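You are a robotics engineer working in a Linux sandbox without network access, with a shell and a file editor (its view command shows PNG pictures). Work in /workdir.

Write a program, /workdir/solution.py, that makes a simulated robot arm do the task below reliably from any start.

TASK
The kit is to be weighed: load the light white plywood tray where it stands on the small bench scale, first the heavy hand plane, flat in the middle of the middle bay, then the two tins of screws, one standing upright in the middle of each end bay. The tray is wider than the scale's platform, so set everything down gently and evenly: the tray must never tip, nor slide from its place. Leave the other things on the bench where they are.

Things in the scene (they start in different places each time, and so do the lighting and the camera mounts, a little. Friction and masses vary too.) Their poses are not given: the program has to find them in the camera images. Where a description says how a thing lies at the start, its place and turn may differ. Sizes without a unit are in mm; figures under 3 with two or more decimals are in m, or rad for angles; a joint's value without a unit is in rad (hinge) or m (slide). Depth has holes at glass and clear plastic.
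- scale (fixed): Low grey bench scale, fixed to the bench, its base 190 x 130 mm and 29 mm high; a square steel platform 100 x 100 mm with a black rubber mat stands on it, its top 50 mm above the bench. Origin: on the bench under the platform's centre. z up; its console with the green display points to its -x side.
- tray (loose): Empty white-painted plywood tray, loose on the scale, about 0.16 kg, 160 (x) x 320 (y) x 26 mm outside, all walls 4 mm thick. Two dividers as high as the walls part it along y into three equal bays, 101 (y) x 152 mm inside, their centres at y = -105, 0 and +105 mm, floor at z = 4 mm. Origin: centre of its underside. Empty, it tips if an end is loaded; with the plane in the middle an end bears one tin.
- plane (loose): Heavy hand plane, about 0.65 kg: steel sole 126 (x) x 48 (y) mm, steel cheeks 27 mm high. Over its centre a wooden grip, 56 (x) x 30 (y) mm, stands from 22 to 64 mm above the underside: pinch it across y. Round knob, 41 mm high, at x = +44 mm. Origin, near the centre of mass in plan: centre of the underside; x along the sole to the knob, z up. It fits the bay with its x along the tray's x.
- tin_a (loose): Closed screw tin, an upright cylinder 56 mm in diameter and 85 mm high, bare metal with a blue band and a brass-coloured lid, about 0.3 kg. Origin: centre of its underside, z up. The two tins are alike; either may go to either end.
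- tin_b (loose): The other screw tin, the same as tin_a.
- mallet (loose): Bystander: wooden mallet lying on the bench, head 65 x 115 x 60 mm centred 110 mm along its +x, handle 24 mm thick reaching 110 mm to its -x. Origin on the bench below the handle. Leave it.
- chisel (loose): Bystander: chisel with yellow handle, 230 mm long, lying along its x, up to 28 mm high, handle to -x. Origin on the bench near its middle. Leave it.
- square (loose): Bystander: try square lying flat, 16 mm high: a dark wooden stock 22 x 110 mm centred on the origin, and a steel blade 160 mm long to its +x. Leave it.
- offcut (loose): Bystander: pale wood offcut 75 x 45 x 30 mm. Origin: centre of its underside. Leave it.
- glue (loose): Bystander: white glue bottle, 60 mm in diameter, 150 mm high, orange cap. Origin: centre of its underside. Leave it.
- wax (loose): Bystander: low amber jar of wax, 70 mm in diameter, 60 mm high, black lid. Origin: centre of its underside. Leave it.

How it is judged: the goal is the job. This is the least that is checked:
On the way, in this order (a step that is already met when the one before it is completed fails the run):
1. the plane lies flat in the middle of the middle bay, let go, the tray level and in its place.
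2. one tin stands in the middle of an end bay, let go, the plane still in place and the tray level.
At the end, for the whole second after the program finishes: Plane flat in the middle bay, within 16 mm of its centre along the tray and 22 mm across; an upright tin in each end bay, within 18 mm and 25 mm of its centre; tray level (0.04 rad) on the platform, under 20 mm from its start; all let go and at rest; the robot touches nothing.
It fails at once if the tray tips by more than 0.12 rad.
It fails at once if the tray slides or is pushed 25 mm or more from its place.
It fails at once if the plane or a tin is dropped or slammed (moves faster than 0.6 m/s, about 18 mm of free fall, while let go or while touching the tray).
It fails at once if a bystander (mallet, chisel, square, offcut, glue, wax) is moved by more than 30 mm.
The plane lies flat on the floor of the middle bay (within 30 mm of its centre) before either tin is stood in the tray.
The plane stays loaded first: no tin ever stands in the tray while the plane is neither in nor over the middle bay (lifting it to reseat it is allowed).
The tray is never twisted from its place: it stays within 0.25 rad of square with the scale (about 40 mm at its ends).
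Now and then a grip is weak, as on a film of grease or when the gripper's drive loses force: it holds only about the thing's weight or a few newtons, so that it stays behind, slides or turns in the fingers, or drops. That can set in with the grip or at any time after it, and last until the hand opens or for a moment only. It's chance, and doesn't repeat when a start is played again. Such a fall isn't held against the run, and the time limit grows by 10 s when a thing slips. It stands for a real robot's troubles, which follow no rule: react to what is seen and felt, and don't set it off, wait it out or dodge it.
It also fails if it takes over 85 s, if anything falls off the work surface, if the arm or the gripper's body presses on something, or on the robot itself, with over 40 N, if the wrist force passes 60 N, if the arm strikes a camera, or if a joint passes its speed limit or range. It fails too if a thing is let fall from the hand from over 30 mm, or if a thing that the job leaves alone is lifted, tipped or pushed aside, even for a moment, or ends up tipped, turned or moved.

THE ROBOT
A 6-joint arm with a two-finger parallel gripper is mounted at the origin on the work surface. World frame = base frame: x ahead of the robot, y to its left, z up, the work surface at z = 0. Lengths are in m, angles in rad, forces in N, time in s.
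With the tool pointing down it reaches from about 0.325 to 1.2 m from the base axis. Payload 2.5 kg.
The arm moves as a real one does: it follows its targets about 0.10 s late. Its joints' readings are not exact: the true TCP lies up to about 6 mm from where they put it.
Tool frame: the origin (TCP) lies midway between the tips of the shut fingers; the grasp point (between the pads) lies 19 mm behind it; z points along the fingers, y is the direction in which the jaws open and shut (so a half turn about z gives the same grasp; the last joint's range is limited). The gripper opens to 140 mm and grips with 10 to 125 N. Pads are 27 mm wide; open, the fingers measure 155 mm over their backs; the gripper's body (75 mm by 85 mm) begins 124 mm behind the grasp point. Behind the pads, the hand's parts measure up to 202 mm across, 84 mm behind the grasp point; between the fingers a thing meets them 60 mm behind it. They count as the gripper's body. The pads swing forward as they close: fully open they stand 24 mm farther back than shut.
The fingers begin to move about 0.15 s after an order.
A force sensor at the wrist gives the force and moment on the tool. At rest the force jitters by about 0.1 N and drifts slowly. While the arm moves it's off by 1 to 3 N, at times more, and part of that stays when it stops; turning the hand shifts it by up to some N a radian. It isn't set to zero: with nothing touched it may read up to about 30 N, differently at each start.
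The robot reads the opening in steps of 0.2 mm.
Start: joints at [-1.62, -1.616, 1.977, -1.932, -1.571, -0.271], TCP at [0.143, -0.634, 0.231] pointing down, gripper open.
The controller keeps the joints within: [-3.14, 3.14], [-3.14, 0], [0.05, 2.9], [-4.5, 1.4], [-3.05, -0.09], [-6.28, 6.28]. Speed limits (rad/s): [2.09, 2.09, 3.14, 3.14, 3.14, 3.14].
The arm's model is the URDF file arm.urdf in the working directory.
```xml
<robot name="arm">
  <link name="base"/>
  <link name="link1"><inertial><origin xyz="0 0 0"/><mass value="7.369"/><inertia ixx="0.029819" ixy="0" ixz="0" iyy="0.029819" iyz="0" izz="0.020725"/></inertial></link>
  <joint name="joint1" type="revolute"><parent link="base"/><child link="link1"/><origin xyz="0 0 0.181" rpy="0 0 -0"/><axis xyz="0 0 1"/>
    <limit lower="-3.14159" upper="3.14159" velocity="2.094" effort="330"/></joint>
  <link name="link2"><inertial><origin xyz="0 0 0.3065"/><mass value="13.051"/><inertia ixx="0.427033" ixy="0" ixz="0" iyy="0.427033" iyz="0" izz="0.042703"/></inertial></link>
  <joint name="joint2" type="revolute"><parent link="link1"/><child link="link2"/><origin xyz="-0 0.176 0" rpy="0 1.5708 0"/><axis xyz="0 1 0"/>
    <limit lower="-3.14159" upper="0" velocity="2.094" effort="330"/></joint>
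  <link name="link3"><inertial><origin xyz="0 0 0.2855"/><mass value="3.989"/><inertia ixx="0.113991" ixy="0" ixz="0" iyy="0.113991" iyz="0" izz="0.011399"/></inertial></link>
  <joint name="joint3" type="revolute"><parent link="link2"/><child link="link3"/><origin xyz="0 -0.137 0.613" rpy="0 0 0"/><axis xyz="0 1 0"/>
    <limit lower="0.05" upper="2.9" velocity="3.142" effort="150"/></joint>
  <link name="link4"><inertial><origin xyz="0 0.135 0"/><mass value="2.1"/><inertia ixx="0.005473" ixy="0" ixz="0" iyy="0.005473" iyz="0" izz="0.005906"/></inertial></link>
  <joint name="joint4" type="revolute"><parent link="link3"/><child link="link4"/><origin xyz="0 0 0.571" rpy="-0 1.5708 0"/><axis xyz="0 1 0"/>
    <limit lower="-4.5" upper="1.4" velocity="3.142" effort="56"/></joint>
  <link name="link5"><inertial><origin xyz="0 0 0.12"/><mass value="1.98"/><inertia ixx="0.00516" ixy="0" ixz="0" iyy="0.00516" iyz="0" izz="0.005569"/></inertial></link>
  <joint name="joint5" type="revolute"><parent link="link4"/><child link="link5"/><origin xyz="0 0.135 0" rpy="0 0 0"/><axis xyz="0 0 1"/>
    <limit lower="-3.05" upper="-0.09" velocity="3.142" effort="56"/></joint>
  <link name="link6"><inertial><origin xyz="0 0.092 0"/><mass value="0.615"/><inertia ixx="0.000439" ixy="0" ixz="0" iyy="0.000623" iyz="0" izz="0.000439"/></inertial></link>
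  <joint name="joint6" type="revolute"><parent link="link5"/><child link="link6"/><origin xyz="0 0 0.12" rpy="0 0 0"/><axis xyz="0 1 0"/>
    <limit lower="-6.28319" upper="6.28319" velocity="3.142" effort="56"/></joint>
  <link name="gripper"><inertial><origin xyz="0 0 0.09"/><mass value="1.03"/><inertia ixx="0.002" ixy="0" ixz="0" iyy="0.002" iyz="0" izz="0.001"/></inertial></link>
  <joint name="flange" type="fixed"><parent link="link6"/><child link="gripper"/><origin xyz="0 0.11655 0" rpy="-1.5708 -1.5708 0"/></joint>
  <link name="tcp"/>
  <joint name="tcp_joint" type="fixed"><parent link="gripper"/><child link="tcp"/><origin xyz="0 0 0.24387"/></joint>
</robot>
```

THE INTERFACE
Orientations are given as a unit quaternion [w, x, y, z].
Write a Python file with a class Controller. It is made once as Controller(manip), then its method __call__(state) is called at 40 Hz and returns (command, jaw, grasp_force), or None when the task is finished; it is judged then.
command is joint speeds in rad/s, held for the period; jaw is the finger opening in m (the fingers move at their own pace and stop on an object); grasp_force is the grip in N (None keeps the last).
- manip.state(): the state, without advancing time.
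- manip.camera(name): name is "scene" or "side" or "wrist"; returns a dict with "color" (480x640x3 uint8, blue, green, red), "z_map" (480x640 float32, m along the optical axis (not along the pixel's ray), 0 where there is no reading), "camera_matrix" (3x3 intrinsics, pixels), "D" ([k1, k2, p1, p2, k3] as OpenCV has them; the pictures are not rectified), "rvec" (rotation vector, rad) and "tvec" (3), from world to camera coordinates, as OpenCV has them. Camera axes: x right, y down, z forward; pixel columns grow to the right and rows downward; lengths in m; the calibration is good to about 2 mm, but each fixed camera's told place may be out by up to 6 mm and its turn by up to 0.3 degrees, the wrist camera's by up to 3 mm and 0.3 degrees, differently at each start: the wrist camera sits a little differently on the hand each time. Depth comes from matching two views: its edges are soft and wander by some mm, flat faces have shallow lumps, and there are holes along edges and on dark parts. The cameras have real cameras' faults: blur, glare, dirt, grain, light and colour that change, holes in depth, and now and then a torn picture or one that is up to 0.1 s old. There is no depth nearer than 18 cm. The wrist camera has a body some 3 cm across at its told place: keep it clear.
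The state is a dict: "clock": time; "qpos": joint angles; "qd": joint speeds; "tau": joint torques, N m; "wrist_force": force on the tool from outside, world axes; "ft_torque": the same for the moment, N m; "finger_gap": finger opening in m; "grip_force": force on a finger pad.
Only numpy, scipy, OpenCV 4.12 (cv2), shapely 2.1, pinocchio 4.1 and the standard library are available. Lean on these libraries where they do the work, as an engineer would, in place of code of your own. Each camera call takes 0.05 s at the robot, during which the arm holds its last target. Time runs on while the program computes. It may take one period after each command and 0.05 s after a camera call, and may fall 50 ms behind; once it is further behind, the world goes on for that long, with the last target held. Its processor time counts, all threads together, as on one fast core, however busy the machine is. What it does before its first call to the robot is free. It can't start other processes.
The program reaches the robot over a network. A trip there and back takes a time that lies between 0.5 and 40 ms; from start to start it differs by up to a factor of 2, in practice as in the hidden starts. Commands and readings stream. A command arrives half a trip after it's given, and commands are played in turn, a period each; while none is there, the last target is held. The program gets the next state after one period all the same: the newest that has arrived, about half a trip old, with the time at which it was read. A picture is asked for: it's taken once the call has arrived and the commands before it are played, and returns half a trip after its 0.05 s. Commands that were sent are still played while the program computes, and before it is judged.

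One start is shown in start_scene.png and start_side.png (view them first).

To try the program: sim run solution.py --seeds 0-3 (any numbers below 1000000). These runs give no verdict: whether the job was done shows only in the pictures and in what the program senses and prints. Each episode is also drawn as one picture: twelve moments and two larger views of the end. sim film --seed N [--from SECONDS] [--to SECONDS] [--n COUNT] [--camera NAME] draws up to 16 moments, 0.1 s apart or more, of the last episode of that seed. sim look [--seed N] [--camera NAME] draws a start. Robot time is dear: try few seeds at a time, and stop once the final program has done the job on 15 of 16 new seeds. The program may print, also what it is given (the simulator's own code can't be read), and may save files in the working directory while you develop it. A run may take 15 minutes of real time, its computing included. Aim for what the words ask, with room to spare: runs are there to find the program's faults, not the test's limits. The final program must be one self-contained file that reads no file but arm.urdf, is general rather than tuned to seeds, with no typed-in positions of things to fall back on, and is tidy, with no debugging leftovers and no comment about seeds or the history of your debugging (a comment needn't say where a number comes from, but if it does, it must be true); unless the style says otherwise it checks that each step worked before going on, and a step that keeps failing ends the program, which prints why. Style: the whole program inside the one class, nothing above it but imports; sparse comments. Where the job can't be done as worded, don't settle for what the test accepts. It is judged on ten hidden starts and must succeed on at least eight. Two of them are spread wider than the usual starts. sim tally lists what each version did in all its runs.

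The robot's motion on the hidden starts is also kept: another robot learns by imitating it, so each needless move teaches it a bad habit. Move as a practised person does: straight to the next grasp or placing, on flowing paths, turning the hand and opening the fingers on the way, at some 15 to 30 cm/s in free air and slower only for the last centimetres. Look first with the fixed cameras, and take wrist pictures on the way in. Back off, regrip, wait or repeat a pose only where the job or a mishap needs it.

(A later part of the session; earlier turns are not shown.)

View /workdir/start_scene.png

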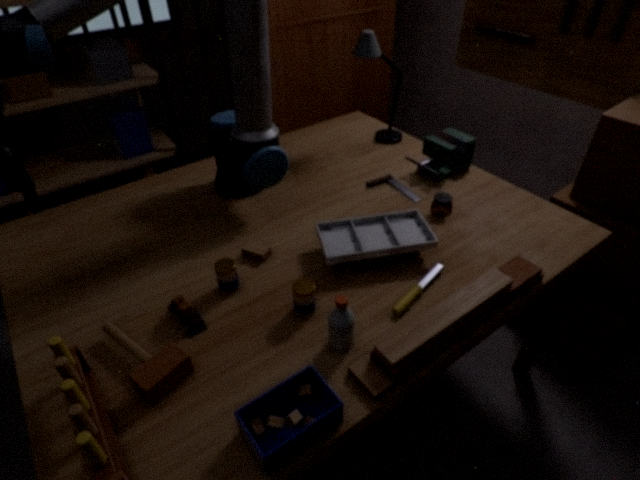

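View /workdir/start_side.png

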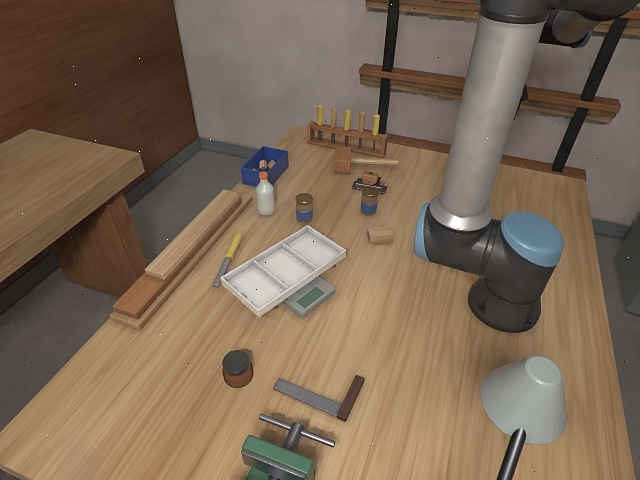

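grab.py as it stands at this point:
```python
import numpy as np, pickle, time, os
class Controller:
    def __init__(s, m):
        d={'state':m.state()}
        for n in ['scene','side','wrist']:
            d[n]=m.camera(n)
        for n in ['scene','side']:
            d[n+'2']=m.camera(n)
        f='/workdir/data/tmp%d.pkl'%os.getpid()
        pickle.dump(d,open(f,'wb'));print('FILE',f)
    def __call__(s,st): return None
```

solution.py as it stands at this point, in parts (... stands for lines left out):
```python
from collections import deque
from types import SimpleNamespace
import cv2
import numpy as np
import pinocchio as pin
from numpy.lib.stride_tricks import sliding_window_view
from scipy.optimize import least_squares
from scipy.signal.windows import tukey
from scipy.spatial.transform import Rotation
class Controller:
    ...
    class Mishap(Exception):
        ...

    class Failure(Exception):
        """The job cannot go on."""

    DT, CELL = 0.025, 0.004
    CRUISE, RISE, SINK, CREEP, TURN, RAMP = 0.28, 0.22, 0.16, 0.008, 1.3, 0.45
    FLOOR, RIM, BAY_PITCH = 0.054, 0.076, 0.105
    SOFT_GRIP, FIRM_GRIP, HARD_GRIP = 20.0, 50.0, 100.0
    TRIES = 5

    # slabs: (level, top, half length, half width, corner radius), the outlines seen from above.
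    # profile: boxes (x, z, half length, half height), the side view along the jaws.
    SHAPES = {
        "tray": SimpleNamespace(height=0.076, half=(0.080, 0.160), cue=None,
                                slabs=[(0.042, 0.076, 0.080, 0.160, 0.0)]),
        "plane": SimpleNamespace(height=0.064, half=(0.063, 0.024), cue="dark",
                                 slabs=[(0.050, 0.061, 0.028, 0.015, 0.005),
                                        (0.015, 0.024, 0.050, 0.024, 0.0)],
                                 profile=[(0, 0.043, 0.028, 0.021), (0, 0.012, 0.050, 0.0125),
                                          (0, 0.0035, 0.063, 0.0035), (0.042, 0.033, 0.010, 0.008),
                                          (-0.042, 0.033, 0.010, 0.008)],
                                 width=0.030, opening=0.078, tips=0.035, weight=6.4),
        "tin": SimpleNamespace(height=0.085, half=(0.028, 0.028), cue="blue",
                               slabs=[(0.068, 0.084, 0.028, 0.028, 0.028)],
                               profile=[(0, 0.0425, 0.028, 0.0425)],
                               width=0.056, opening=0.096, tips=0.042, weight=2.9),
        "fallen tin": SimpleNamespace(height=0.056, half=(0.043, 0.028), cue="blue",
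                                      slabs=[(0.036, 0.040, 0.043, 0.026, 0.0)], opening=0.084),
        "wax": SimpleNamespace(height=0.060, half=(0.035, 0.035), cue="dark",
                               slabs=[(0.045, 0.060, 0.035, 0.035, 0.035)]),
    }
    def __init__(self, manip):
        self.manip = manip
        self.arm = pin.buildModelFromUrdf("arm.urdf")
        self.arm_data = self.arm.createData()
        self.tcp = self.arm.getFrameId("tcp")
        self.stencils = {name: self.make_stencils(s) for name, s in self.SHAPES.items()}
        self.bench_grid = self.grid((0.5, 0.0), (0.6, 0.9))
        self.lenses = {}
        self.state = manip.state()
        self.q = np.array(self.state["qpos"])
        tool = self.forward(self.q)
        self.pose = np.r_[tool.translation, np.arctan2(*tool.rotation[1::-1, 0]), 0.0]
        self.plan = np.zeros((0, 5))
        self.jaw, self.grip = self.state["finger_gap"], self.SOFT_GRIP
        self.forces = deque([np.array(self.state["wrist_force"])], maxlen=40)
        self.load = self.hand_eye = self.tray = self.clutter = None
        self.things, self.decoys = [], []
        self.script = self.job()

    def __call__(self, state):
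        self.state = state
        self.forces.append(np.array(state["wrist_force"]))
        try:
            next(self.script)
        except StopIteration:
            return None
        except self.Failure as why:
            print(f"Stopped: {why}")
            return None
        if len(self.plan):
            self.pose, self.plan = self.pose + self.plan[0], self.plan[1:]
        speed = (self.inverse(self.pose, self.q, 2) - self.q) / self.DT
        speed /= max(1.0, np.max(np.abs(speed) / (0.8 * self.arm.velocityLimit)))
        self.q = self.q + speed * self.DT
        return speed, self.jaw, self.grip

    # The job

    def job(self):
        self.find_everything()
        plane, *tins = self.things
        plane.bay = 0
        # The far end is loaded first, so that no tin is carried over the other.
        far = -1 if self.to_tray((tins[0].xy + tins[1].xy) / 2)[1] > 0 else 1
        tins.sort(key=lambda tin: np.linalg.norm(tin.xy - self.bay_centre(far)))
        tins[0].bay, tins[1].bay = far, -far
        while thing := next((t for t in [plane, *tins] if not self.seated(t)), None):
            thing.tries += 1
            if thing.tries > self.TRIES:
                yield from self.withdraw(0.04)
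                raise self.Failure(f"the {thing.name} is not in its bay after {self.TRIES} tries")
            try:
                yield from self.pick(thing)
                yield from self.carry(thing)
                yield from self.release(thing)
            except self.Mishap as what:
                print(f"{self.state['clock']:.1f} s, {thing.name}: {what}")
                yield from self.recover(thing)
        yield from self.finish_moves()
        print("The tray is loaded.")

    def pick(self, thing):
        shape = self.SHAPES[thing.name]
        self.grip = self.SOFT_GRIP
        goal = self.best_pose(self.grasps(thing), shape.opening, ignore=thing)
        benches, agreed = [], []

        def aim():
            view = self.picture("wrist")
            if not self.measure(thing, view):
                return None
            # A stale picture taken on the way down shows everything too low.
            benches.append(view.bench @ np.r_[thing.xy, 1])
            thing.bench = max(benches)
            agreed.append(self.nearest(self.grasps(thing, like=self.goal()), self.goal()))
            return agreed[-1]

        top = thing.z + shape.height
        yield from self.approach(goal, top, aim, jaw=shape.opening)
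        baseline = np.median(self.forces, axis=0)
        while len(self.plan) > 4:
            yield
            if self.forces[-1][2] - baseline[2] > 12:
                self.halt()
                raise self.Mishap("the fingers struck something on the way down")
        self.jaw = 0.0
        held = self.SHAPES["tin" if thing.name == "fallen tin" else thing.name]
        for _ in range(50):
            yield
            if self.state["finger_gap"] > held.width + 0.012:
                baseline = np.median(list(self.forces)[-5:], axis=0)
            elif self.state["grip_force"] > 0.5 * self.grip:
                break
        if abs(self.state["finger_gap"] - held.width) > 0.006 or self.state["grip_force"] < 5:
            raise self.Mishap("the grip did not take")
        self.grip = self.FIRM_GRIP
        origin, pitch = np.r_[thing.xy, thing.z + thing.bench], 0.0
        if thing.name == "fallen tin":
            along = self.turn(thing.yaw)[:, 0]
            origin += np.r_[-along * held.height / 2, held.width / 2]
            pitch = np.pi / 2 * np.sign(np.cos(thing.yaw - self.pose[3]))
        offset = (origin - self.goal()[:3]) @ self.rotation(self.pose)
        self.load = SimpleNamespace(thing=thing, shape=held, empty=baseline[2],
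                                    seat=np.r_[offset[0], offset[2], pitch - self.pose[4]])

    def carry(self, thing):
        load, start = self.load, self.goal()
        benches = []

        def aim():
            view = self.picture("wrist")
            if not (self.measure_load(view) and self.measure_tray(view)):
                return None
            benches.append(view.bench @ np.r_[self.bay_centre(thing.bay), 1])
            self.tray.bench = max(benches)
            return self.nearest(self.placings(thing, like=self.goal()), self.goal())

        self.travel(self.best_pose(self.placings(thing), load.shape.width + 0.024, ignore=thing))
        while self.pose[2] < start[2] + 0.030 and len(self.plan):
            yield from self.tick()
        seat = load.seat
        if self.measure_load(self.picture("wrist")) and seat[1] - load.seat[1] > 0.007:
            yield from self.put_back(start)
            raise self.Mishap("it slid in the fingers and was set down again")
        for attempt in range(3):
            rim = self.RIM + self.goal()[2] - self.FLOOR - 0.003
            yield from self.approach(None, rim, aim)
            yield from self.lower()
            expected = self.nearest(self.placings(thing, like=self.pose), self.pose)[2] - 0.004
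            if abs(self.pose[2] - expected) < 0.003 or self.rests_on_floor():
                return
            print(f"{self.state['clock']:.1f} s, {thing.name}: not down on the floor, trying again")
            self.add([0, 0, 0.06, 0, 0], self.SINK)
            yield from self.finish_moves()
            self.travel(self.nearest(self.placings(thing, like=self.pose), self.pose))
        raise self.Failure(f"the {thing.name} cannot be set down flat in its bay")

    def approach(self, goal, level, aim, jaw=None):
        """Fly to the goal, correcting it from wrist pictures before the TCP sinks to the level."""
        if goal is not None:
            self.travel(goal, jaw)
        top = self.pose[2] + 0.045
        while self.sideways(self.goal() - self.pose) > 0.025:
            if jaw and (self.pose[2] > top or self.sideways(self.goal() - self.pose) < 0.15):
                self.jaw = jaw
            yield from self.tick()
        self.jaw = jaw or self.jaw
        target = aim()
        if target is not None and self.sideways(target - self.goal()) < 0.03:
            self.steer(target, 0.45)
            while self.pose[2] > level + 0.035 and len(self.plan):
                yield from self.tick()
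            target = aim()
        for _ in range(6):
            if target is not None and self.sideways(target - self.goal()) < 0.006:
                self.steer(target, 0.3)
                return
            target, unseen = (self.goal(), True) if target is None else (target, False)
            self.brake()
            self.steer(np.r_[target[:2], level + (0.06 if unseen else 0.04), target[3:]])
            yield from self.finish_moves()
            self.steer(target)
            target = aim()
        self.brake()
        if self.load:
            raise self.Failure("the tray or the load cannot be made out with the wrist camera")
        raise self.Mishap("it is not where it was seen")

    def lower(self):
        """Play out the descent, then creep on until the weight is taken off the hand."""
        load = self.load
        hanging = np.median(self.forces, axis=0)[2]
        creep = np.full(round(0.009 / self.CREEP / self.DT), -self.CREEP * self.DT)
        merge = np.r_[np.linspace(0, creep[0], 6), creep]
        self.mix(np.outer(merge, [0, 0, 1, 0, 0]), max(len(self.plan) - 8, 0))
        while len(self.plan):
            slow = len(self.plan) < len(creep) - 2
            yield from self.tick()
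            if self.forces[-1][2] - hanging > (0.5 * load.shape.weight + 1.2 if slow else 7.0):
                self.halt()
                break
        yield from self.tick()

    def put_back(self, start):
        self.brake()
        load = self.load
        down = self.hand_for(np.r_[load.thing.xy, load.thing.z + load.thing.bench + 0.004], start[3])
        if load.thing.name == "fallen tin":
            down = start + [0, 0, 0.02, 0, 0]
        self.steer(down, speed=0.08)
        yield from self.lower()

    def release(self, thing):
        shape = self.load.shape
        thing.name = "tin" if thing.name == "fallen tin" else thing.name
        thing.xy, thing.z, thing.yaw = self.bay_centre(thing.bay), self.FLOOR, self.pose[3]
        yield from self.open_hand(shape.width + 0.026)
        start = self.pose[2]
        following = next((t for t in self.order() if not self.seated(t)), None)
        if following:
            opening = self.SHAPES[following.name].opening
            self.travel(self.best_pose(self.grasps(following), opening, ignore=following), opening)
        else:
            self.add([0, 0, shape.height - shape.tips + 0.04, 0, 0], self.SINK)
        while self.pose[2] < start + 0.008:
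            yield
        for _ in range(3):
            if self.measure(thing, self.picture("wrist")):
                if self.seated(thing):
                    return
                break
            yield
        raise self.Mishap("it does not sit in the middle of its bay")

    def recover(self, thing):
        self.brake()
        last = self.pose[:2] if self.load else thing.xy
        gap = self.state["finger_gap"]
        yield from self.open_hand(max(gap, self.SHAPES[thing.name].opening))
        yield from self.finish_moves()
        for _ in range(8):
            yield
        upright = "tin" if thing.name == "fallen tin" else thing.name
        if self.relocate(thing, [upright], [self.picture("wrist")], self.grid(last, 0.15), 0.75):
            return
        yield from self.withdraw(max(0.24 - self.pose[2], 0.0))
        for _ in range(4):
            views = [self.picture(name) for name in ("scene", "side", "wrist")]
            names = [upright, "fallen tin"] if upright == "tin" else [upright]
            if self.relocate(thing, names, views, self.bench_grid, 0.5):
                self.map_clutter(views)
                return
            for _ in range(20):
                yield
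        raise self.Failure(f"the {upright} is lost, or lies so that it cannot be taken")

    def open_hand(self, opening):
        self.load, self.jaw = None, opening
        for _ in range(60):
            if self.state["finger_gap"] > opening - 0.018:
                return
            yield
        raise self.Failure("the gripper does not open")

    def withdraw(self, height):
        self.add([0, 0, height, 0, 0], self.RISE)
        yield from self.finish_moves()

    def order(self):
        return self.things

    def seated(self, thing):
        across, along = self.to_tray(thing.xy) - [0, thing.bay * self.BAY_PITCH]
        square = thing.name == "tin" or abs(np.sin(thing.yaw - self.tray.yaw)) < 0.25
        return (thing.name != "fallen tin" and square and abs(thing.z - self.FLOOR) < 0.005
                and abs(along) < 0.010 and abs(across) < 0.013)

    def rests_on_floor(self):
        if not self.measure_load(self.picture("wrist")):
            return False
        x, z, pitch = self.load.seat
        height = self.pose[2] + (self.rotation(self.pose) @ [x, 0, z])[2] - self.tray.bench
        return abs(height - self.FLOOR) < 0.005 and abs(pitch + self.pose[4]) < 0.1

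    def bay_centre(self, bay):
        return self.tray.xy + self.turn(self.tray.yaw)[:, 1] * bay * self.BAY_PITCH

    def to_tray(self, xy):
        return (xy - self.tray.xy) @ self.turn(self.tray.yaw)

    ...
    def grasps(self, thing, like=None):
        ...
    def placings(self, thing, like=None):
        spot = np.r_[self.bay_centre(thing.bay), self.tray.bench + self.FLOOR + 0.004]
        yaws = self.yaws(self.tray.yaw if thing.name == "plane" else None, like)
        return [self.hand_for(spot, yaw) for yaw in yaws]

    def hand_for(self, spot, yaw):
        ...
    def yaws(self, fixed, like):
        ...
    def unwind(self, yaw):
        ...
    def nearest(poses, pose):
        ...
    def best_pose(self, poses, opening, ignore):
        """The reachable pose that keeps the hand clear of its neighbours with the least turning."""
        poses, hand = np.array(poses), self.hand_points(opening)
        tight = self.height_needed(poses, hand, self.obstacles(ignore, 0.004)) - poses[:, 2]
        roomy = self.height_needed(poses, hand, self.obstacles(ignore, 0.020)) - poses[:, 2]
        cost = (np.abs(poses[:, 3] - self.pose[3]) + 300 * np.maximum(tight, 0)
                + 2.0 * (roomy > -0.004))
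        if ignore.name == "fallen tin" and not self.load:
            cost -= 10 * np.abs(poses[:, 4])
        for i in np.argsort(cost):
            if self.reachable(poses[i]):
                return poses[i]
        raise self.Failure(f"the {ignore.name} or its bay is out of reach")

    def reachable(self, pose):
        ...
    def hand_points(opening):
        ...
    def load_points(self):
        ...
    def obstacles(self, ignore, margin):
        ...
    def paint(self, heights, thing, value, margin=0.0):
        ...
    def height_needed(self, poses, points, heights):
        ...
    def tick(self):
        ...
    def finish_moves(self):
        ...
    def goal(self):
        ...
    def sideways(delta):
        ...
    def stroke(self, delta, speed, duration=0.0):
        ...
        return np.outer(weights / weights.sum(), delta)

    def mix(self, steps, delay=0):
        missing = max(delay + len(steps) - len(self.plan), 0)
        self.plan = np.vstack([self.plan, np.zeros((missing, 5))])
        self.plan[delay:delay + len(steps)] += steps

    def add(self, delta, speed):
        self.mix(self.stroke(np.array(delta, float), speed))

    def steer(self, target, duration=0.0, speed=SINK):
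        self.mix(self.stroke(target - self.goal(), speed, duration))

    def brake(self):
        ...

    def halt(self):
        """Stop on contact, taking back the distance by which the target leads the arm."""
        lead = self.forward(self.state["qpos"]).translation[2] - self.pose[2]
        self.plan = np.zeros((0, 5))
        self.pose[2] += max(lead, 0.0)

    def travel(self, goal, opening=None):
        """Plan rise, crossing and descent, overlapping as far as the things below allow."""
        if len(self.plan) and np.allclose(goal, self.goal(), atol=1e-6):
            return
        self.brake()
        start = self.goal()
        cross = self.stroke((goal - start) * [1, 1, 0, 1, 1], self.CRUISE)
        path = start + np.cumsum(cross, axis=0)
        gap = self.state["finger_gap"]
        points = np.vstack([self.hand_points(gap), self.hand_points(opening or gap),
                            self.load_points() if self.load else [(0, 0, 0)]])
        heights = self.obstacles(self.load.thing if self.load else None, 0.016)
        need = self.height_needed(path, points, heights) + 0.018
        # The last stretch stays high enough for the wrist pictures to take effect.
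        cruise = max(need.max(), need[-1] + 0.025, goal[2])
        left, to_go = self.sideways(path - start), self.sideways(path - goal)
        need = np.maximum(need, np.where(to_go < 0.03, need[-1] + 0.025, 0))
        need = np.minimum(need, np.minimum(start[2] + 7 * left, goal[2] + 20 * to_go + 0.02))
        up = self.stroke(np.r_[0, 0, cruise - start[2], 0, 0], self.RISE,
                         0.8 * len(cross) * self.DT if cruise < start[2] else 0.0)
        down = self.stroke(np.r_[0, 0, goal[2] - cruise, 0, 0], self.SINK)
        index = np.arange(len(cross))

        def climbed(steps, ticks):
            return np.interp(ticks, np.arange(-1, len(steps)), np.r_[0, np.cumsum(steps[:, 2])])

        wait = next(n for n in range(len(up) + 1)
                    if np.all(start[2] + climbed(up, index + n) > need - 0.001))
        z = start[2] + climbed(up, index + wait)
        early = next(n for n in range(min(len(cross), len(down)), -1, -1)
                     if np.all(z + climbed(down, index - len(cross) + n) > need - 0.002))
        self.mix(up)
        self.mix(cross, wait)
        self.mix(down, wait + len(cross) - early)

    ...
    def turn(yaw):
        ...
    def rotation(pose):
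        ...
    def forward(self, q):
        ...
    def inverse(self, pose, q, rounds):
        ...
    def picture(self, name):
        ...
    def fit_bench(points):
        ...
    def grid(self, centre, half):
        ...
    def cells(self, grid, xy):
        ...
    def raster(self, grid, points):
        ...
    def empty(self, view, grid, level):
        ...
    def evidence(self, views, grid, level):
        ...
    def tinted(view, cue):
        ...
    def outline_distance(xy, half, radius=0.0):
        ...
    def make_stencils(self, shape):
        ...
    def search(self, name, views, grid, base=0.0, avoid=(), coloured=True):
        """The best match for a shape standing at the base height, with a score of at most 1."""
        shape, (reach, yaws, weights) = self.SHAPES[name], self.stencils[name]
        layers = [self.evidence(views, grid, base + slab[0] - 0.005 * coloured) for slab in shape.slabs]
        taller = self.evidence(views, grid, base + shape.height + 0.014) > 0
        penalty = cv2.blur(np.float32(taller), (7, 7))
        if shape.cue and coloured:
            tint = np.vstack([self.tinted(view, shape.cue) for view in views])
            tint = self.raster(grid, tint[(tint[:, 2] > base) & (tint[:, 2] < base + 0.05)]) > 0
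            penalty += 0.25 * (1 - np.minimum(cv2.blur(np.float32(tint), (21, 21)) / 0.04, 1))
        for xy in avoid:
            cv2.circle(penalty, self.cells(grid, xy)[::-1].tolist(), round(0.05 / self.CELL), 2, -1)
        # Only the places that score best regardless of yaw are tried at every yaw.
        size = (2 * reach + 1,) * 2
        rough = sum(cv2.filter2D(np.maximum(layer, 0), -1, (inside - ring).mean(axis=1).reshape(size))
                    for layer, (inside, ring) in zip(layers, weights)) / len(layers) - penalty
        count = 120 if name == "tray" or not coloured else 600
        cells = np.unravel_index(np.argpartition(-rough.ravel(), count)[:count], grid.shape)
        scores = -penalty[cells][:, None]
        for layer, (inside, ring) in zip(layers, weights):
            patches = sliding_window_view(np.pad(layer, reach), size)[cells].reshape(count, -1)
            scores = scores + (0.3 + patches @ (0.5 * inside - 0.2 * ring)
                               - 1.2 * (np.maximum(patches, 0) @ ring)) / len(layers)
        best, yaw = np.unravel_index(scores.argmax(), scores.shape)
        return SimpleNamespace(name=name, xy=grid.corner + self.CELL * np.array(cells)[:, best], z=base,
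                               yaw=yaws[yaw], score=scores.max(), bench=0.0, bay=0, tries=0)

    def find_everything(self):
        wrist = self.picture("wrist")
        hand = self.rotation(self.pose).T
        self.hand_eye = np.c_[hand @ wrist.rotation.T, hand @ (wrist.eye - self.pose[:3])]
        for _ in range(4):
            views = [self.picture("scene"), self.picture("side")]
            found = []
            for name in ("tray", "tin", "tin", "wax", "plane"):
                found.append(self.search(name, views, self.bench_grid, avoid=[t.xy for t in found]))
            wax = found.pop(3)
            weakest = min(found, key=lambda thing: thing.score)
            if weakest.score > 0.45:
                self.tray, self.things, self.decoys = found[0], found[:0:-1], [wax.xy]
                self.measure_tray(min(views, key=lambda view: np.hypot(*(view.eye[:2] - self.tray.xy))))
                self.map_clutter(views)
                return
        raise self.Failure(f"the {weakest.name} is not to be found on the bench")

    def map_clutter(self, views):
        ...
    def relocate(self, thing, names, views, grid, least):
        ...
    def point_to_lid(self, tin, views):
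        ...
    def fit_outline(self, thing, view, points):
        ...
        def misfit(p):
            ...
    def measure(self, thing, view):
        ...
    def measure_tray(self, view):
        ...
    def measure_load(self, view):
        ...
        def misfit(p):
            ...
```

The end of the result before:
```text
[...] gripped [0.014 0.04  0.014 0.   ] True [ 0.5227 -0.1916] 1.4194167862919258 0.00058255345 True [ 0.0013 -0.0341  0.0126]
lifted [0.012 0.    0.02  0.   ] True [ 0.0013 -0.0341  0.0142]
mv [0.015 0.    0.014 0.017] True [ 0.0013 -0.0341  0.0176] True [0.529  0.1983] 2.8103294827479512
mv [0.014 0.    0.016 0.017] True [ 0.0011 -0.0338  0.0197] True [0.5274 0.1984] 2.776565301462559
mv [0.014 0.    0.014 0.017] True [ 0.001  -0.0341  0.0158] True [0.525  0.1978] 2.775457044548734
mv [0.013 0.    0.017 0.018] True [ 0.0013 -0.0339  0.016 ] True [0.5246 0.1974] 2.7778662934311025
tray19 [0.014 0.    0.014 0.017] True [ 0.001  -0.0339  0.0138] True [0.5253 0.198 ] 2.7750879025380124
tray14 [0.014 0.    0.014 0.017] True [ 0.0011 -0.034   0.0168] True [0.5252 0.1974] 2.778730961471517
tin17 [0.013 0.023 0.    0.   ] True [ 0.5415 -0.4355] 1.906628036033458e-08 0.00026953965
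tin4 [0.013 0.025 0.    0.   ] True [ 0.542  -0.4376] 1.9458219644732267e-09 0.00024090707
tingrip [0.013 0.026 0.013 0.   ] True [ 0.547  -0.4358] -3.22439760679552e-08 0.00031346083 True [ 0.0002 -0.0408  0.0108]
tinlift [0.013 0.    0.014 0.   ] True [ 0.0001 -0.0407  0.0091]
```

```bash
cd /workdir; cat ed2.py - > e.py <<'E'
between('    def job(self):','    def bay_centre','''    def job(self):
        self.find_everything()
        plane, *tins = self.things
        # The far end is loaded first, so that no tin is carried over the other.
        far = -1 if self.to_tray((tins[0].xy + tins[1].xy) / 2)[1] > 0 else 1
        tins.sort(key=lambda tin: np.linalg.norm(tin.xy - self.tray.xy))
        tins[0].bay, tins[1].bay = far, -far
        while thing := next((t for t in [plane, *tins] if not t.done), None):
            thing.tries += 1
            if thing.tries > self.TRIES:
                raise self.Failure(f"the {thing.name} is not in its bay after {self.TRIES} tries")
            try:
                yield from self.pick(thing)
                yield from self.lift(thing)
                yield from self.set_down(thing)
                yield from self.release(thing)
            except self.Mishap as what:
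                print(f"{self.state['clock']:.1f} s, {thing.name}: {what}")
                yield from self.recover(thing)
        yield from self.withdraw(self.FLOOR + self.SHAPES["tin"].height + 0.035)
        print("The tray is loaded.")

    def pick(self, thing):
        shape = self.SHAPES[thing.name]
        held = self.SHAPES[self.upright(thing)]
        benches = []

        def aim():
            view = self.picture("wrist")
            if not self.measure(thing, view):
                return None
            # A stale picture taken on the way down shows everything too low.
            benches.append(view.bench @ np.r_[thing.xy, 1])
            thing.bench, thing.confirmed = max(benches), True
            return self.nearest(self.grasps(thing, like=self.goal()), self.goal())

        self.grip = self.SOFT_GRIP
        for opening in (shape.opening, held.width + 0.022):
            goal, clear = self.best_pose(self.grasps(thing), opening, thing)
            if clear:
                break
        self.jaw = opening
        level = thing.z + shape.height
        self.travel(goal, level)
        yield from self.approach(level, aim)
        free = np.median(self.forces)
        while len(self.plan) > 4:
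            yield
            if self.forces[-1] - free > 12:
                self.halt()
                raise self.Mishap("the fingers struck something on the way down")
        self.jaw = 0.0
        for _ in range(40):
            yield
            if self.state["grip_force"] > 0.6 * self.grip and self.state["finger_gap"] < held.width + 0.003:
                break
        else:
            raise self.Mishap("the grip is weak or askew")
        if self.state["finger_gap"] < held.width - 0.006:
            raise self.Mishap("the fingers closed on nothing")
        self.grip = self.FIRM_GRIP
        origin, pitch = np.r_[thing.xy, thing.z + thing.bench], 0.0
        if thing.name == "fallen tin":
            origin += np.r_[-self.turn(thing.yaw)[:, 0] * held.height / 2, held.width / 2]
            pitch = np.pi / 2 * np.sign(np.cos(thing.yaw - self.pose[3]))
        offset = (origin - self.goal()[:3]) @ self.rotation(self.pose)
        self.load = SimpleNamespace(thing=thing, shape=held,
                                    seat=np.r_[offset[0], offset[2], pitch - self.pose[4]])

    def lift(self, thing):
        """Set off for the bay, and check on the way up that the thing comes along."""
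        start, seat = self.goal(), self.load.seat
        self.head_for_bay(thing)
        while self.pose[2] < start[2] + 0.035 and len(self.plan):
            yield from self.tick()
        self.measure_load(self.picture("wrist"))
        slid = seat[1] - self.load.seat[1]
        if slid < 0.007 and self.state["grip_force"] > 0.5 * self.SOFT_GRIP:
            return
        self.grip = self.HARD_GRIP
        self.brake()
        self.steer(start + [0, 0, slid + 0.004, 0, 0], speed=0.08)
        yield from self.lower(0.03)
        raise self.Mishap("the grip is weak, so it was put back")

    def set_down(self, thing):
        benches = []

        def aim():
            view = self.picture("wrist")
            if not (self.measure_load(view) and self.measure_tray(view)):
                return None
            benches.append(view.bench @ np.r_[self.bay_centre(thing.bay), 1])
            self.tray.bench = max(benches)
            return self.nearest(self.placings(thing, like=self.goal()), self.goal())

        for _ in range(3):
            yield from self.approach(self.goal()[2] + self.RIM - self.FLOOR - self.HOVER, aim)
            floor = self.goal()[2] - self.HOVER
            touched = yield from self.lower(0.010)
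            if (touched and abs(self.pose[2] - floor) < 0.003) or self.rests_on_floor():
                return
            print(f"{self.state['clock']:.1f} s, {thing.name}: not down on the tray's floor")
            self.head_for_bay(thing)
        raise self.Failure(f"the {thing.name} cannot be set down flat in its bay")

    def head_for_bay(self, thing):
        goal, _ = self.best_pose(self.placings(thing), self.load.shape.opening, thing)
        self.travel(goal, goal[2] + self.RIM - self.FLOOR - self.HOVER)

    def approach(self, level, aim):
        """Follow the plan, correcting it from wrist pictures before the TCP sinks to the level."""
        while len(self.plan) and (self.sideways(self.goal() - self.pose) > 0.035 or self.plan[0, 2] > 0):
            yield from self.tick()
        target = aim()
        if target is not None and self.sideways(target - self.goal()) < 0.03:
            self.steer(target, 0.45)
            while self.pose[2] > level + self.LOOK and len(self.plan):
                yield from self.tick()
            target = aim()
        for _ in range(5):
            if target is not None and self.sideways(target - self.goal()) < 0.007:
                self.steer(target, 0.3)
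                return
            target, height = (self.goal(), 0.09) if target is None else (target, 0.04)
            self.brake()
            self.steer(np.r_[target[:2], level + height, target[3:]])
            yield from self.finish_moves()
            self.steer(target)
            target = aim()
        self.brake()
        if self.load:
            raise self.Failure("the tray or the load cannot be made out with the wrist camera")
        raise self.Mishap("it is not where it was seen")

    def lower(self, reach):
        """Play out the descent, then creep on until the weight comes off the hand."""
        hanging = np.median(self.forces)
        creep = np.full(round(reach / self.CREEP / self.DT), -self.CREEP * self.DT)
        self.mix(np.outer(np.r_[np.linspace(0, creep[0], 6), creep], [0, 0, 1, 0, 0]), max(len(self.plan) - 8, 0))
        while len(self.plan):
            yield from self.tick()
            step = self.forces[-1] - np.median(list(self.forces)[-10:-2])
            if self.forces[-1] - hanging > self.load.shape.weight + 3 or (len(self.plan) < len(creep) and step > 2.5):
                self.halt()
                yield from self.tick()
                return True
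        return False

    def release(self, thing):
        thing.name = self.upright(thing)
        thing.xy, thing.z, thing.yaw = self.bay_centre(thing.bay), self.FLOOR, self.pose[3]
        thing.bench = self.tray.bench
        yield from self.open_hand(self.SHAPES[thing.name].opening)
        for _ in range(3):
            if self.measure(thing, self.picture("wrist")):
                break
            yield
        else:
            raise self.Mishap("it cannot be seen in its bay")
        if not self.check_seated(thing):
            raise self.Mishap("it does not sit in the middle of its bay")

    def recover(self, thing):
        """Let go, and find the thing again: below the hand or, failing that, anywhere on the bench."""
        self.brake()
        last = self.pose[:2] if self.load else thing.xy
        yield from self.open_hand(max(self.state["finger_gap"], self.SHAPES[thing.name].opening))
        yield from self.finish_moves()
        upright = self.upright(thing)
        views = [self.picture("wrist")]
        if not self.relocate(thing, [upright], views, self.grid(last, 0.15), 0.7):
            if not thing.confirmed:
                self.decoys = [thing.xy]
            yield from self.withdraw(0.24)
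            for _ in range(4):
                views = [self.picture(name) for name in ("scene", "side", "wrist")]
                if self.relocate(thing, ["tin", "fallen tin"] if upright == "tin" else [upright],
                                 views, self.bench_grid, 0.5):
                    break
                for _ in range(20):
                    yield
            else:
                raise self.Failure(f"the {upright} is lost, or lies so that it cannot be taken")
            self.map_clutter(views)
        for other in self.things:
            if (other is thing or other.done) and self.measure(other, views[-1]):
                self.check_seated(other)

    def open_hand(self, opening):
        self.load, self.jaw = None, opening
        for _ in range(60):
            if self.state["finger_gap"] > opening - 0.014:
                return
            yield
        raise self.Failure("the gripper does not open")

    def withdraw(self, height):
        self.mix(self.stroke(np.r_[0, 0, max(height - self.goal()[2], 0), 0, 0], self.RISE))
        yield from self.finish_moves()

    @staticmethod
    def upright(thing):
        return "tin" if thing.name == "fallen tin" else thing.name

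    def check_seated(self, thing):
        across, along = self.to_tray(thing.xy) - [0, thing.bay * self.BAY_PITCH]
        square = thing.name == "tin" or (thing.name == "plane" and abs(np.sin(thing.yaw - self.tray.yaw)) < 0.2)
        thing.done = square and abs(thing.z - self.FLOOR) < 0.005 and abs(along) < 0.010 and abs(across) < 0.012
        return thing.done

    def rests_on_floor(self):
        view = self.picture("wrist")
        if not self.measure_load(view):
            return False
        x, z, pitch = self.load.seat
        origin = self.pose[:3] + self.rotation(self.pose) @ [x, 0, z]
        height = origin[2] - view.bench @ np.r_[origin[:2], 1]
        return abs(height - self.FLOOR) < 0.004 and abs(pitch + self.pose[4]) < 0.1

''')
rep("self.FLOOR + 0.004]\n        yaws","self.FLOOR + self.HOVER]\n        yaws")
rep("    SOFT_GRIP, FIRM","    HOVER, LOOK = 0.004, 0.030\n    SOFT_GRIP, FIRM")
rep('''deque([np.array(self.state["wrist_force"])], maxlen=40)''','''deque([self.state["wrist_force"][2]], maxlen=40)''')
rep('''append(np.array(state["wrist_force"]))''','''append(state["wrist_force"][2])''')
rep("                return poses[i]\n","                return poses[i], roomy[i] < -0.004\n")
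between('    def add(self','    def steer','')
between('    def travel(','        index = np','''    def travel(self, goal, level):
        """Plan rise, crossing and descent, overlapping as far as the things below allow."""
        self.brake()
        start = self.goal()
        cross = self.stroke((goal - start) * [1, 1, 0, 1, 1], self.CRUISE)
        path = start + np.cumsum(cross, axis=0)
        points = np.vstack([self.hand_points(self.state["finger_gap"]),
                            self.load_points() if self.load else self.hand_points(self.jaw)])
        heights = self.obstacles(self.load.thing if self.load else None, 0.016)
        need = self.height_needed(path, points, heights) + 0.016
        left, to_go = self.sideways(path - start), self.sideways(path - goal)
        # The last stretch stays high enough for the wrist pictures to take effect.
        need = np.maximum(need, np.where(to_go < 0.04, level + self.LOOK + 0.5 * to_go, 0))
        cruise = max(need.max(), level + self.LOOK + 0.02) + 0.008
        need = np.minimum(need, np.minimum(start[2] + 6 * left, level + self.LOOK + 6 * to_go))
        up = self.stroke(np.r_[0, 0, cruise - start[2], 0, 0], self.RISE,
                         0.8 * len(cross) * self.DT if cruise < start[2] else 0.0)
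        down = self.stroke(np.r_[0, 0, goal[2] - cruise, 0, 0], self.SINK)
''')
rep('''        early = next(n for n in range(min(len(cross), len(down)), -1, -1)
                     if np.all(z + climbed(down, index - len(cross) + n) > need - 0.002))
        self.mix(up)
        self.mix(cross, wait)
        self.mix(down, wait + len(cross) - early)''','''        sink = next(n for n in range(max(len(up) - wait - 6, 0), len(up) + len(cross) + 1)
                    if np.all(z + climbed(down, index - n) > need - 0.002))
        self.mix(up)
        self.mix(cross, wait)
        self.mix(down, wait + sink)''')
rep("score=scores.max(), bench=0.0, bay=0, tries=0)","score=scores.max(),\n                               bench=0.0, bay=0, tries=0, confirmed=False, done=False)")
between('            found = []\n','            weakest','''
            def find(names, found):
                for name in names:
                    found = found + [self.search(name, views, self.bench_grid, avoid=[t.xy for t in found])]
                return found

            # The wax jar looks much like the plane from afar, so the two are told apart together.
            found = find(["tray", "tin", "tin", "plane"], [])
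            wax = find(["wax"], found[:3])[3]
            if np.linalg.norm(wax.xy - found[3].xy) < 0.05:
                other_wax, other_plane = find(["wax"], found)[4], find(["plane"], found)[4]
                if found[3].score + other_wax.score > wax.score + other_plane.score:
                    wax = other_wax
                else:
                    found[3] = other_plane
''')
open('solution.py','w').write(s)
E
python3 e.py; export OMP_NUM_THREADS=1 OPENBLAS_NUM_THREADS=1; python3 t1.py | cut -c1-80
cat > wrap.txt <<'E'


import pickle, os, time
Base = Controller
class Controller(Base):
    def __init__(s, m):
        s.log=[];s.pics=[];s.ev=[]
        class M:
            def state(_): return m.state()
            def camera(_,n):
                c=m.camera(n);s.pics.append((s.state['clock'],n,c,s.pose.copy(),s.state));return c
        super().__init__(M())
    def note(s,*a): s.ev.append('%.2f '%s.state['clock']+' '.join(str(np.round(x,4)) if not isinstance(x,(str,bool)) else str(x) for x in a))
    def measure(s,t,v):
        a=t.xy.copy();r=super().measure(t,v);s.note('measure',t.name,r,t.xy,'moved',(t.xy-a)*1000,'yaw',t.yaw,'z',t.z,'bench',v.bench@np.r_[t.xy,1]);return r
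    def measure_tray(s,v):
        t=s.tray;a=t.xy.copy();r=super().measure_tray(v);s.note('tray',r,t.xy,'moved',(t.xy-a)*1000,'yaw',t.yaw,'bench',v.bench@np.r_[t.xy,1]);return r
    def measure_load(s,v):
        r=super().measure_load(v);s.note('load',r,s.load.seat);return r
    def check_seated(s,t):
        r=super().check_seated(t);s.note('SEATED',t.name,bool(r),(s.to_tray(t.xy)-[0,t.bay*.105])*1000,t.z);return r
    def lower(s,reach):
        g=s.goal()[2]-s.HOVER;r=yield from super().lower(reach);s.note('LOWER',r,(s.pose[2]-g)*1000);return r
    def inject(s,st,r): return r
    def __call__(s,st):
        try: r=super().__call__(st)
        except Exception:
            import traceback;traceback.print_exc();print(traceback.format_exc());r=None
        s.log.append(dict(st,pose=s.pose.copy(),jaw=s.jaw,grip=s.grip))
        if r is None:
            f='/workdir/data/tmp%d.pkl'%os.getpid();pickle.dump((s.log,s.pics,s.ev),open(f,'wb'));print('FILE',f)
            return None
        if len(s.log)%400==0: pickle.dump((s.log[-1:],[],s.ev),open('/workdir/data/part%d.pkl'%os.getpid(),'wb')) if 0 else None
        return s.inject(st,r)
E
cat > go.sh <<'E'
#!/bin/bash
cat solution.py wrap.txt $2 > dev.py
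sim run dev.py --seeds $1 > log.txt; cat log.txt
python3 - <<'P'
import re,os,pickle
for blk in re.split(r'(?m)^(?=seed \d+:)',open('log.txt').read()):
    m=re.match(r'seed (\d+):.*?FILE (\S+)',blk,re.S)
    if m:
        f='data/run%s.pkl'%m[1];os.rename(m[2],f)
        open('data/ev%s.txt'%m[1],'w').write('\n'.join(pickle.load(open(f,'rb'))[2])+'\n')
P
E
chmod +x go.sh; ./go.sh 0-1; cat data/ev0.txt data/ev1.txt
```

```text
st000 1.12 tray 0.77 plane 0.83 tin 0.80 tin 0.89 wax [0.58 0.5 ] 0.78 | next pl
st001 1.28 tray 0.79 plane 0.87 tin 0.82 tin 0.87 wax [0.63 0.49] 0.87 | next pl
st002 1.58 tray 0.75 plane 0.80 tin 0.80 tin 0.80 wax [0.58 0.49] 0.77 | next pl
st003 1.60 tray 0.74 plane 0.84 tin 0.82 tin 0.84 wax [0.63 0.52] 0.88 | next pl
st004 1.58 tray 0.74 plane 0.90 tin 0.70 tin 0.80 wax [0.55 0.5 ] 0.61 | next pl
st005 1.31 tray 0.76 plane 0.78 tin 0.83 tin 0.87 wax [0.64 0.5 ] 0.76 | next pl
st006 1.37 tray 0.79 plane 0.77 tin 0.66 tin 0.90 wax [ 0.56 -0.43] 0.51 | next 
st007 1.10 tray 0.70 plane 0.85 tin 0.79 tin 0.81 wax [0.6  0.46] 0.76 | next pl
st008 1.10 tray 0.81 plane 0.73 tin 0.89 tin 0.89 wax [0.62 0.48] 0.82 | next pl
st009 1.40 tray 0.79 plane 0.86 tin 0.62 tin 0.85 wax [0.58 0.5 ] 0.80 | next pl
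st010 1.39 tray 0.76 plane 0.73 tin 0.86 tin 0.92 wax [0.6 0.5] 0.81 | next plan
st011 1.09 tray 0.72 plane 0.80 tin 0.82 tin 0.83 wax [0.58 0.46] 0.75 | next pl
st012 0.97 tray 0.84 plane 0.83 tin 0.92 tin 0.95 wax [0.6  0.45] 0.89 | next pl
st013 1.03 tray 0.73 plane 0.81 tin 0.82 tin 0.92 wax [0.59 0.53] 0.79 | next pl
st014 1.05 tray 0.78 plane 0.84 tin 0.81 tin 0.83 wax [0.6  0.44] 0.64 | next pl
st015 0.86 tray 0.73 plane 0.78 tin 0.70 tin 0.82 wax [0.6  0.52] 0.83 | next pl
seed 0: ran (8.72 s, 0.16 s of it while the program computed)
  peaks (forces smoothed over 0.04 s; joint_speed as a share of its limit): {'wrist_N': 9.34, 'joint_speed': 0.26}
  printed:
    Traceback (most recent call last):
      File "/workdir/dev.py", line 809, in __call__
        try: r=super().__call__(st)
               ~~~~~~~~~~~~~~~~^^^^
      File "/workdir/dev.py", line 78, in __call__
        next(self.script)
        ~~~~^^^^^^^^^^^^^
      File "/workdir/dev.py", line 105, in job
        yield from self.pick(thing)
      File "/workdir/dev.py", line 131, in pick
        goal, clear = self.best_pose(self.grasps(thing), opening, thing)
                      ~~~~~~~~~~~~~~^^^^^^^^^^^^^^^^^^^^^^^^^^^^^^^^^^^^
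      File "/workdir/dev.py", line 358, in best_pose
        tight = self.height_needed(poses, hand, self.obstacles(ignore, 0.004)) - poses[:, 2]
                                                ~~~~~~~~~~~~~~^^^^^^^^^^^^^^^
      File "/workdir/dev.py", line 400, in obstacles
        self.paint(heights, thing, thing.z + self.SHAPES[thing.name].height)
        ~~~~~~~~~~^^^^^^^^^^^^^^^^^^^^^^^^^^^^^^^^^^^^^^^^^^^^^^^^^^^^^^^^^^
      File "/workdir/dev.py", line 409, in paint
        cv2.fillConvexPoly(heights, self.cells(self.bench_grid, corners)[:, ::-1].copy(), value)
        ~~~~~~~~~~~~~~~~~~^^^^^^^^^^^^^^^^^^^^^^^^^^^^^^^^^^^^^^^^^^^^^^^^^^^^^^^^^^^^^^^^^^^^^^
    cv2.error: OpenCV(4.12.0) :-1: error: (-5:Bad argument) in function 'fillConvexPoly'
    > Overload resolution failed:
    >  - Scalar value for argument 'color' is not numeric
    >  - Scalar value for argument 'color' is not numeric
    
    Traceback (most recent call last):
      File "/workdir/dev.py", line 809, in __call__
        try: r=super().__call__(st)
               ~~~~~~~~~~~~~~~~^^^^
      File "/workdir/dev.py", line 78, in __call__
        next(self.script)
        ~~~~^^^^^^^^^^^^^
      File "/workdir/dev.py", line 105, in job
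        yield from self.pick(thing)
      File "/workdir/dev.py", line 131, in pick
        goal, clear = self.best_pose(self.grasps(thing), opening, thing)
                      ~~~~~~~~~~~~~~^^^^^^^^^^^^^^^^^^^^^^^^^^^^^^^^^^^^
      File "/workdir/dev.py", line 358, in best_pose
        tight = self.height_needed(poses, hand, self.obstacles(ignore, 0.004)) - poses[:, 2]
                                                ~~~~~~~~~~~~~~^^^^^^^^^^^^^^^
      File "/workdir/dev.py", line 400, in obstacles
        self.paint(heights, thing, thing.z + self.SHAPES[thing.name].height)
        ~~~~~~~~~~^^^^^^^^^^^^^^^^^^^^^^^^^^^^^^^^^^^^^^^^^^^^^^^^^^^^^^^^^^
      File "/workdir/dev.py", line 409, in paint
        cv2.fillConvexPoly(heights, self.cells(self.bench_grid, corners)[:, ::-1].copy(), value)
        ~~~~~~~~~~~~~~~~~~^^^^^^^^^^^^^^^^^^^^^^^^^^^^^^^^^^^^^^^^^^^^^^^^^^^^^^^^^^^^^^^^^^^^^^
    cv2.error: OpenCV(4.12.0) :-1: error: (-5:Bad argument) in function 'fillConvexPoly'
    > Overload resolution failed:
    >  - Scalar value for argument 'color' is not numeric
    >  - Scalar value for argument 'color' is not numeric
    
    
    FILE /workdir/data/tmp7744.pkl
seed 1: ran (9.03 s, 0.12 s of it while the program computed)
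  peaks (forces smoothed over 0.04 s; joint_speed as a share of its limit): {'wrist_N': 10.4, 'joint_speed': 0.27}
  printed:
    Traceback (most recent call last):
      File "/workdir/dev.py", line 809, in __call__
        try: r=super().__call__(st)
               ~~~~~~~~~~~~~~~~^^^^
      File "/workdir/dev.py", line 78, in __call__
        next(self.script)
        ~~~~^^^^^^^^^^^^^
      File "/workdir/dev.py", line 105, in job
        yield from self.pick(thing)
      File "/workdir/dev.py", line 131, in pick
        goal, clear = self.best_pose(self.grasps(thing), opening, thing)
                      ~~~~~~~~~~~~~~^^^^^^^^^^^^^^^^^^^^^^^^^^^^^^^^^^^^
      File "/workdir/dev.py", line 358, in best_pose
        tight = self.height_needed(poses, hand, self.obstacles(ignore, 0.004)) - poses[:, 2]
                                                ~~~~~~~~~~~~~~^^^^^^^^^^^^^^^
      File "/workdir/dev.py", line 400, in obstacles
        self.paint(heights, thing, thing.z + self.SHAPES[thing.name].height)
        ~~~~~~~~~~^^^^^^^^^^^^^^^^^^^^^^^^^^^^^^^^^^^^^^^^^^^^^^^^^^^^^^^^^^
      File "/workdir/dev.py", line 409, in paint
        cv2.fillConvexPoly(heights, self.cells(self.bench_grid, corners)[:, ::-1].copy(), value)
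        ~~~~~~~~~~~~~~~~~~^^^^^^^^^^^^^^^^^^^^^^^^^^^^^^^^^^^^^^^^^^^^^^^^^^^^^^^^^^^^^^^^^^^^^^
    cv2.error: OpenCV(4.12.0) :-1: error: (-5:Bad argument) in function 'fillConvexPoly'
    > Overload resolution failed:
    >  - Scalar value for argument 'color' is not numeric
    >  - Scalar value for argument 'color' is not numeric
    
    Traceback (most recent call last):
      File "/workdir/dev.py", line 809, in __call__
        try: r=super().__call__(st)
               ~~~~~~~~~~~~~~~~^^^^
      File "/workdir/dev.py", line 78, in __call__
        next(self.script)
        ~~~~^^^^^^^^^^^^^
      File "/workdir/dev.py", line 105, in job
        yield from self.pick(thing)
      File "/workdir/dev.py", line 131, in pick
        goal, clear = self.best_pose(self.grasps(thing), opening, thing)
                      ~~~~~~~~~~~~~~^^^^^^^^^^^^^^^^^^^^^^^^^^^^^^^^^^^^
      File "/workdir/dev.py", line 358, in best_pose
        tight = self.height_needed(poses, hand, self.obstacles(ignore, 0.004)) - poses[:, 2]
                                                ~~~~~~~~~~~~~~^^^^^^^^^^^^^^^
      File "/workdir/dev.py", line 400, in obstacles
        self.paint(heights, thing, thing.z + self.SHAPES[thing.name].height)
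        ~~~~~~~~~~^^^^^^^^^^^^^^^^^^^^^^^^^^^^^^^^^^^^^^^^^^^^^^^^^^^^^^^^^^
      File "/workdir/dev.py", line 409, in paint
        cv2.fillConvexPoly(heights, self.cells(self.bench_grid, corners)[:, ::-1].copy(), value)
        ~~~~~~~~~~~~~~~~~~^^^^^^^^^^^^^^^^^^^^^^^^^^^^^^^^^^^^^^^^^^^^^^^^^^^^^^^^^^^^^^^^^^^^^^
    cv2.error: OpenCV(4.12.0) :-1: error: (-5:Bad argument) in function 'fillConvexPoly'
    > Overload resolution failed:
    >  - Scalar value for argument 'color' is not numeric
    >  - Scalar value for argument 'color' is not numeric
    
    
    FILE /workdir/data/tmp7745.pkl
seed 0 drawn, picture: /workdir/pics/film_19_0.png
seed 1 drawn, picture: /workdir/pics/film_19_1.png
2 run
0.00 tray True [0.5274 0.1975] moved [-0.553   5.4813] yaw 2.7912 bench -0.0083
2.51 measure plane True [ 0.5243 -0.1917] moved [4.2603 0.3091] yaw 1.3901 z 0.0005 bench -0.0001
2.91 measure plane True [ 0.524  -0.1909] moved [-0.2495  0.8033] yaw 1.4094 z 0.0004 bench -0.0008
4.21 load True [-0.0011 -0.0363  0.018 ]
5.63 load True [-0.0008 -0.0364  0.014 ]
5.63 tray True [0.5257 0.1979] moved [-1.7059  0.383 ] yaw 2.7766 bench 0.0
6.02 load True [-0.0012 -0.0363  0.0183]
6.02 tray True [0.5248 0.1969] moved [-0.9449 -0.9814] yaw 2.7769 bench -0.0006
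7.04 LOWER True -0.4901
7.37 measure plane True [0.5259 0.195 ] moved [ 1.069  -1.8606] yaw 2.7692 z 0.0542 bench -0.0007
7.37 SEATED plane True [-1.6624  1.3568] 0.0542
0.00 tray True [0.4909 0.2408] moved [-1.0846  8.7512] yaw 0.5573 bench -0.0008
2.38 measure plane True [ 0.533  -0.2416] moved [0.9546 6.3668] yaw 0.0667 z 1e-04 bench -0.0002
2.73 measure plane True [ 0.5327 -0.2408] moved [-0.2153  0.8154] yaw 0.069 z 0.0003 bench -0.0006
4.06 load True [-0.0015 -0.0362  0.0128]
5.88 load True [-0.0005 -0.0364  0.0083]
5.88 tray True [0.4893 0.2466] moved [-1.5741  5.8653] yaw 0.5564 bench 0.0004
6.28 load True [-0.0015 -0.0361  0.0083]
6.28 tray True [0.4889 0.2457] moved [-0.46   -0.9516] yaw 0.5548 bench -0.0002
7.36 LOWER True -0.8051
7.68 measure plane True [0.489  0.2498] moved [0.1317 4.0867] yaw 0.515 z 0.0539 bench -0.0004
7.68 SEATED plane True [2.2646 3.4044] 0.0539
```

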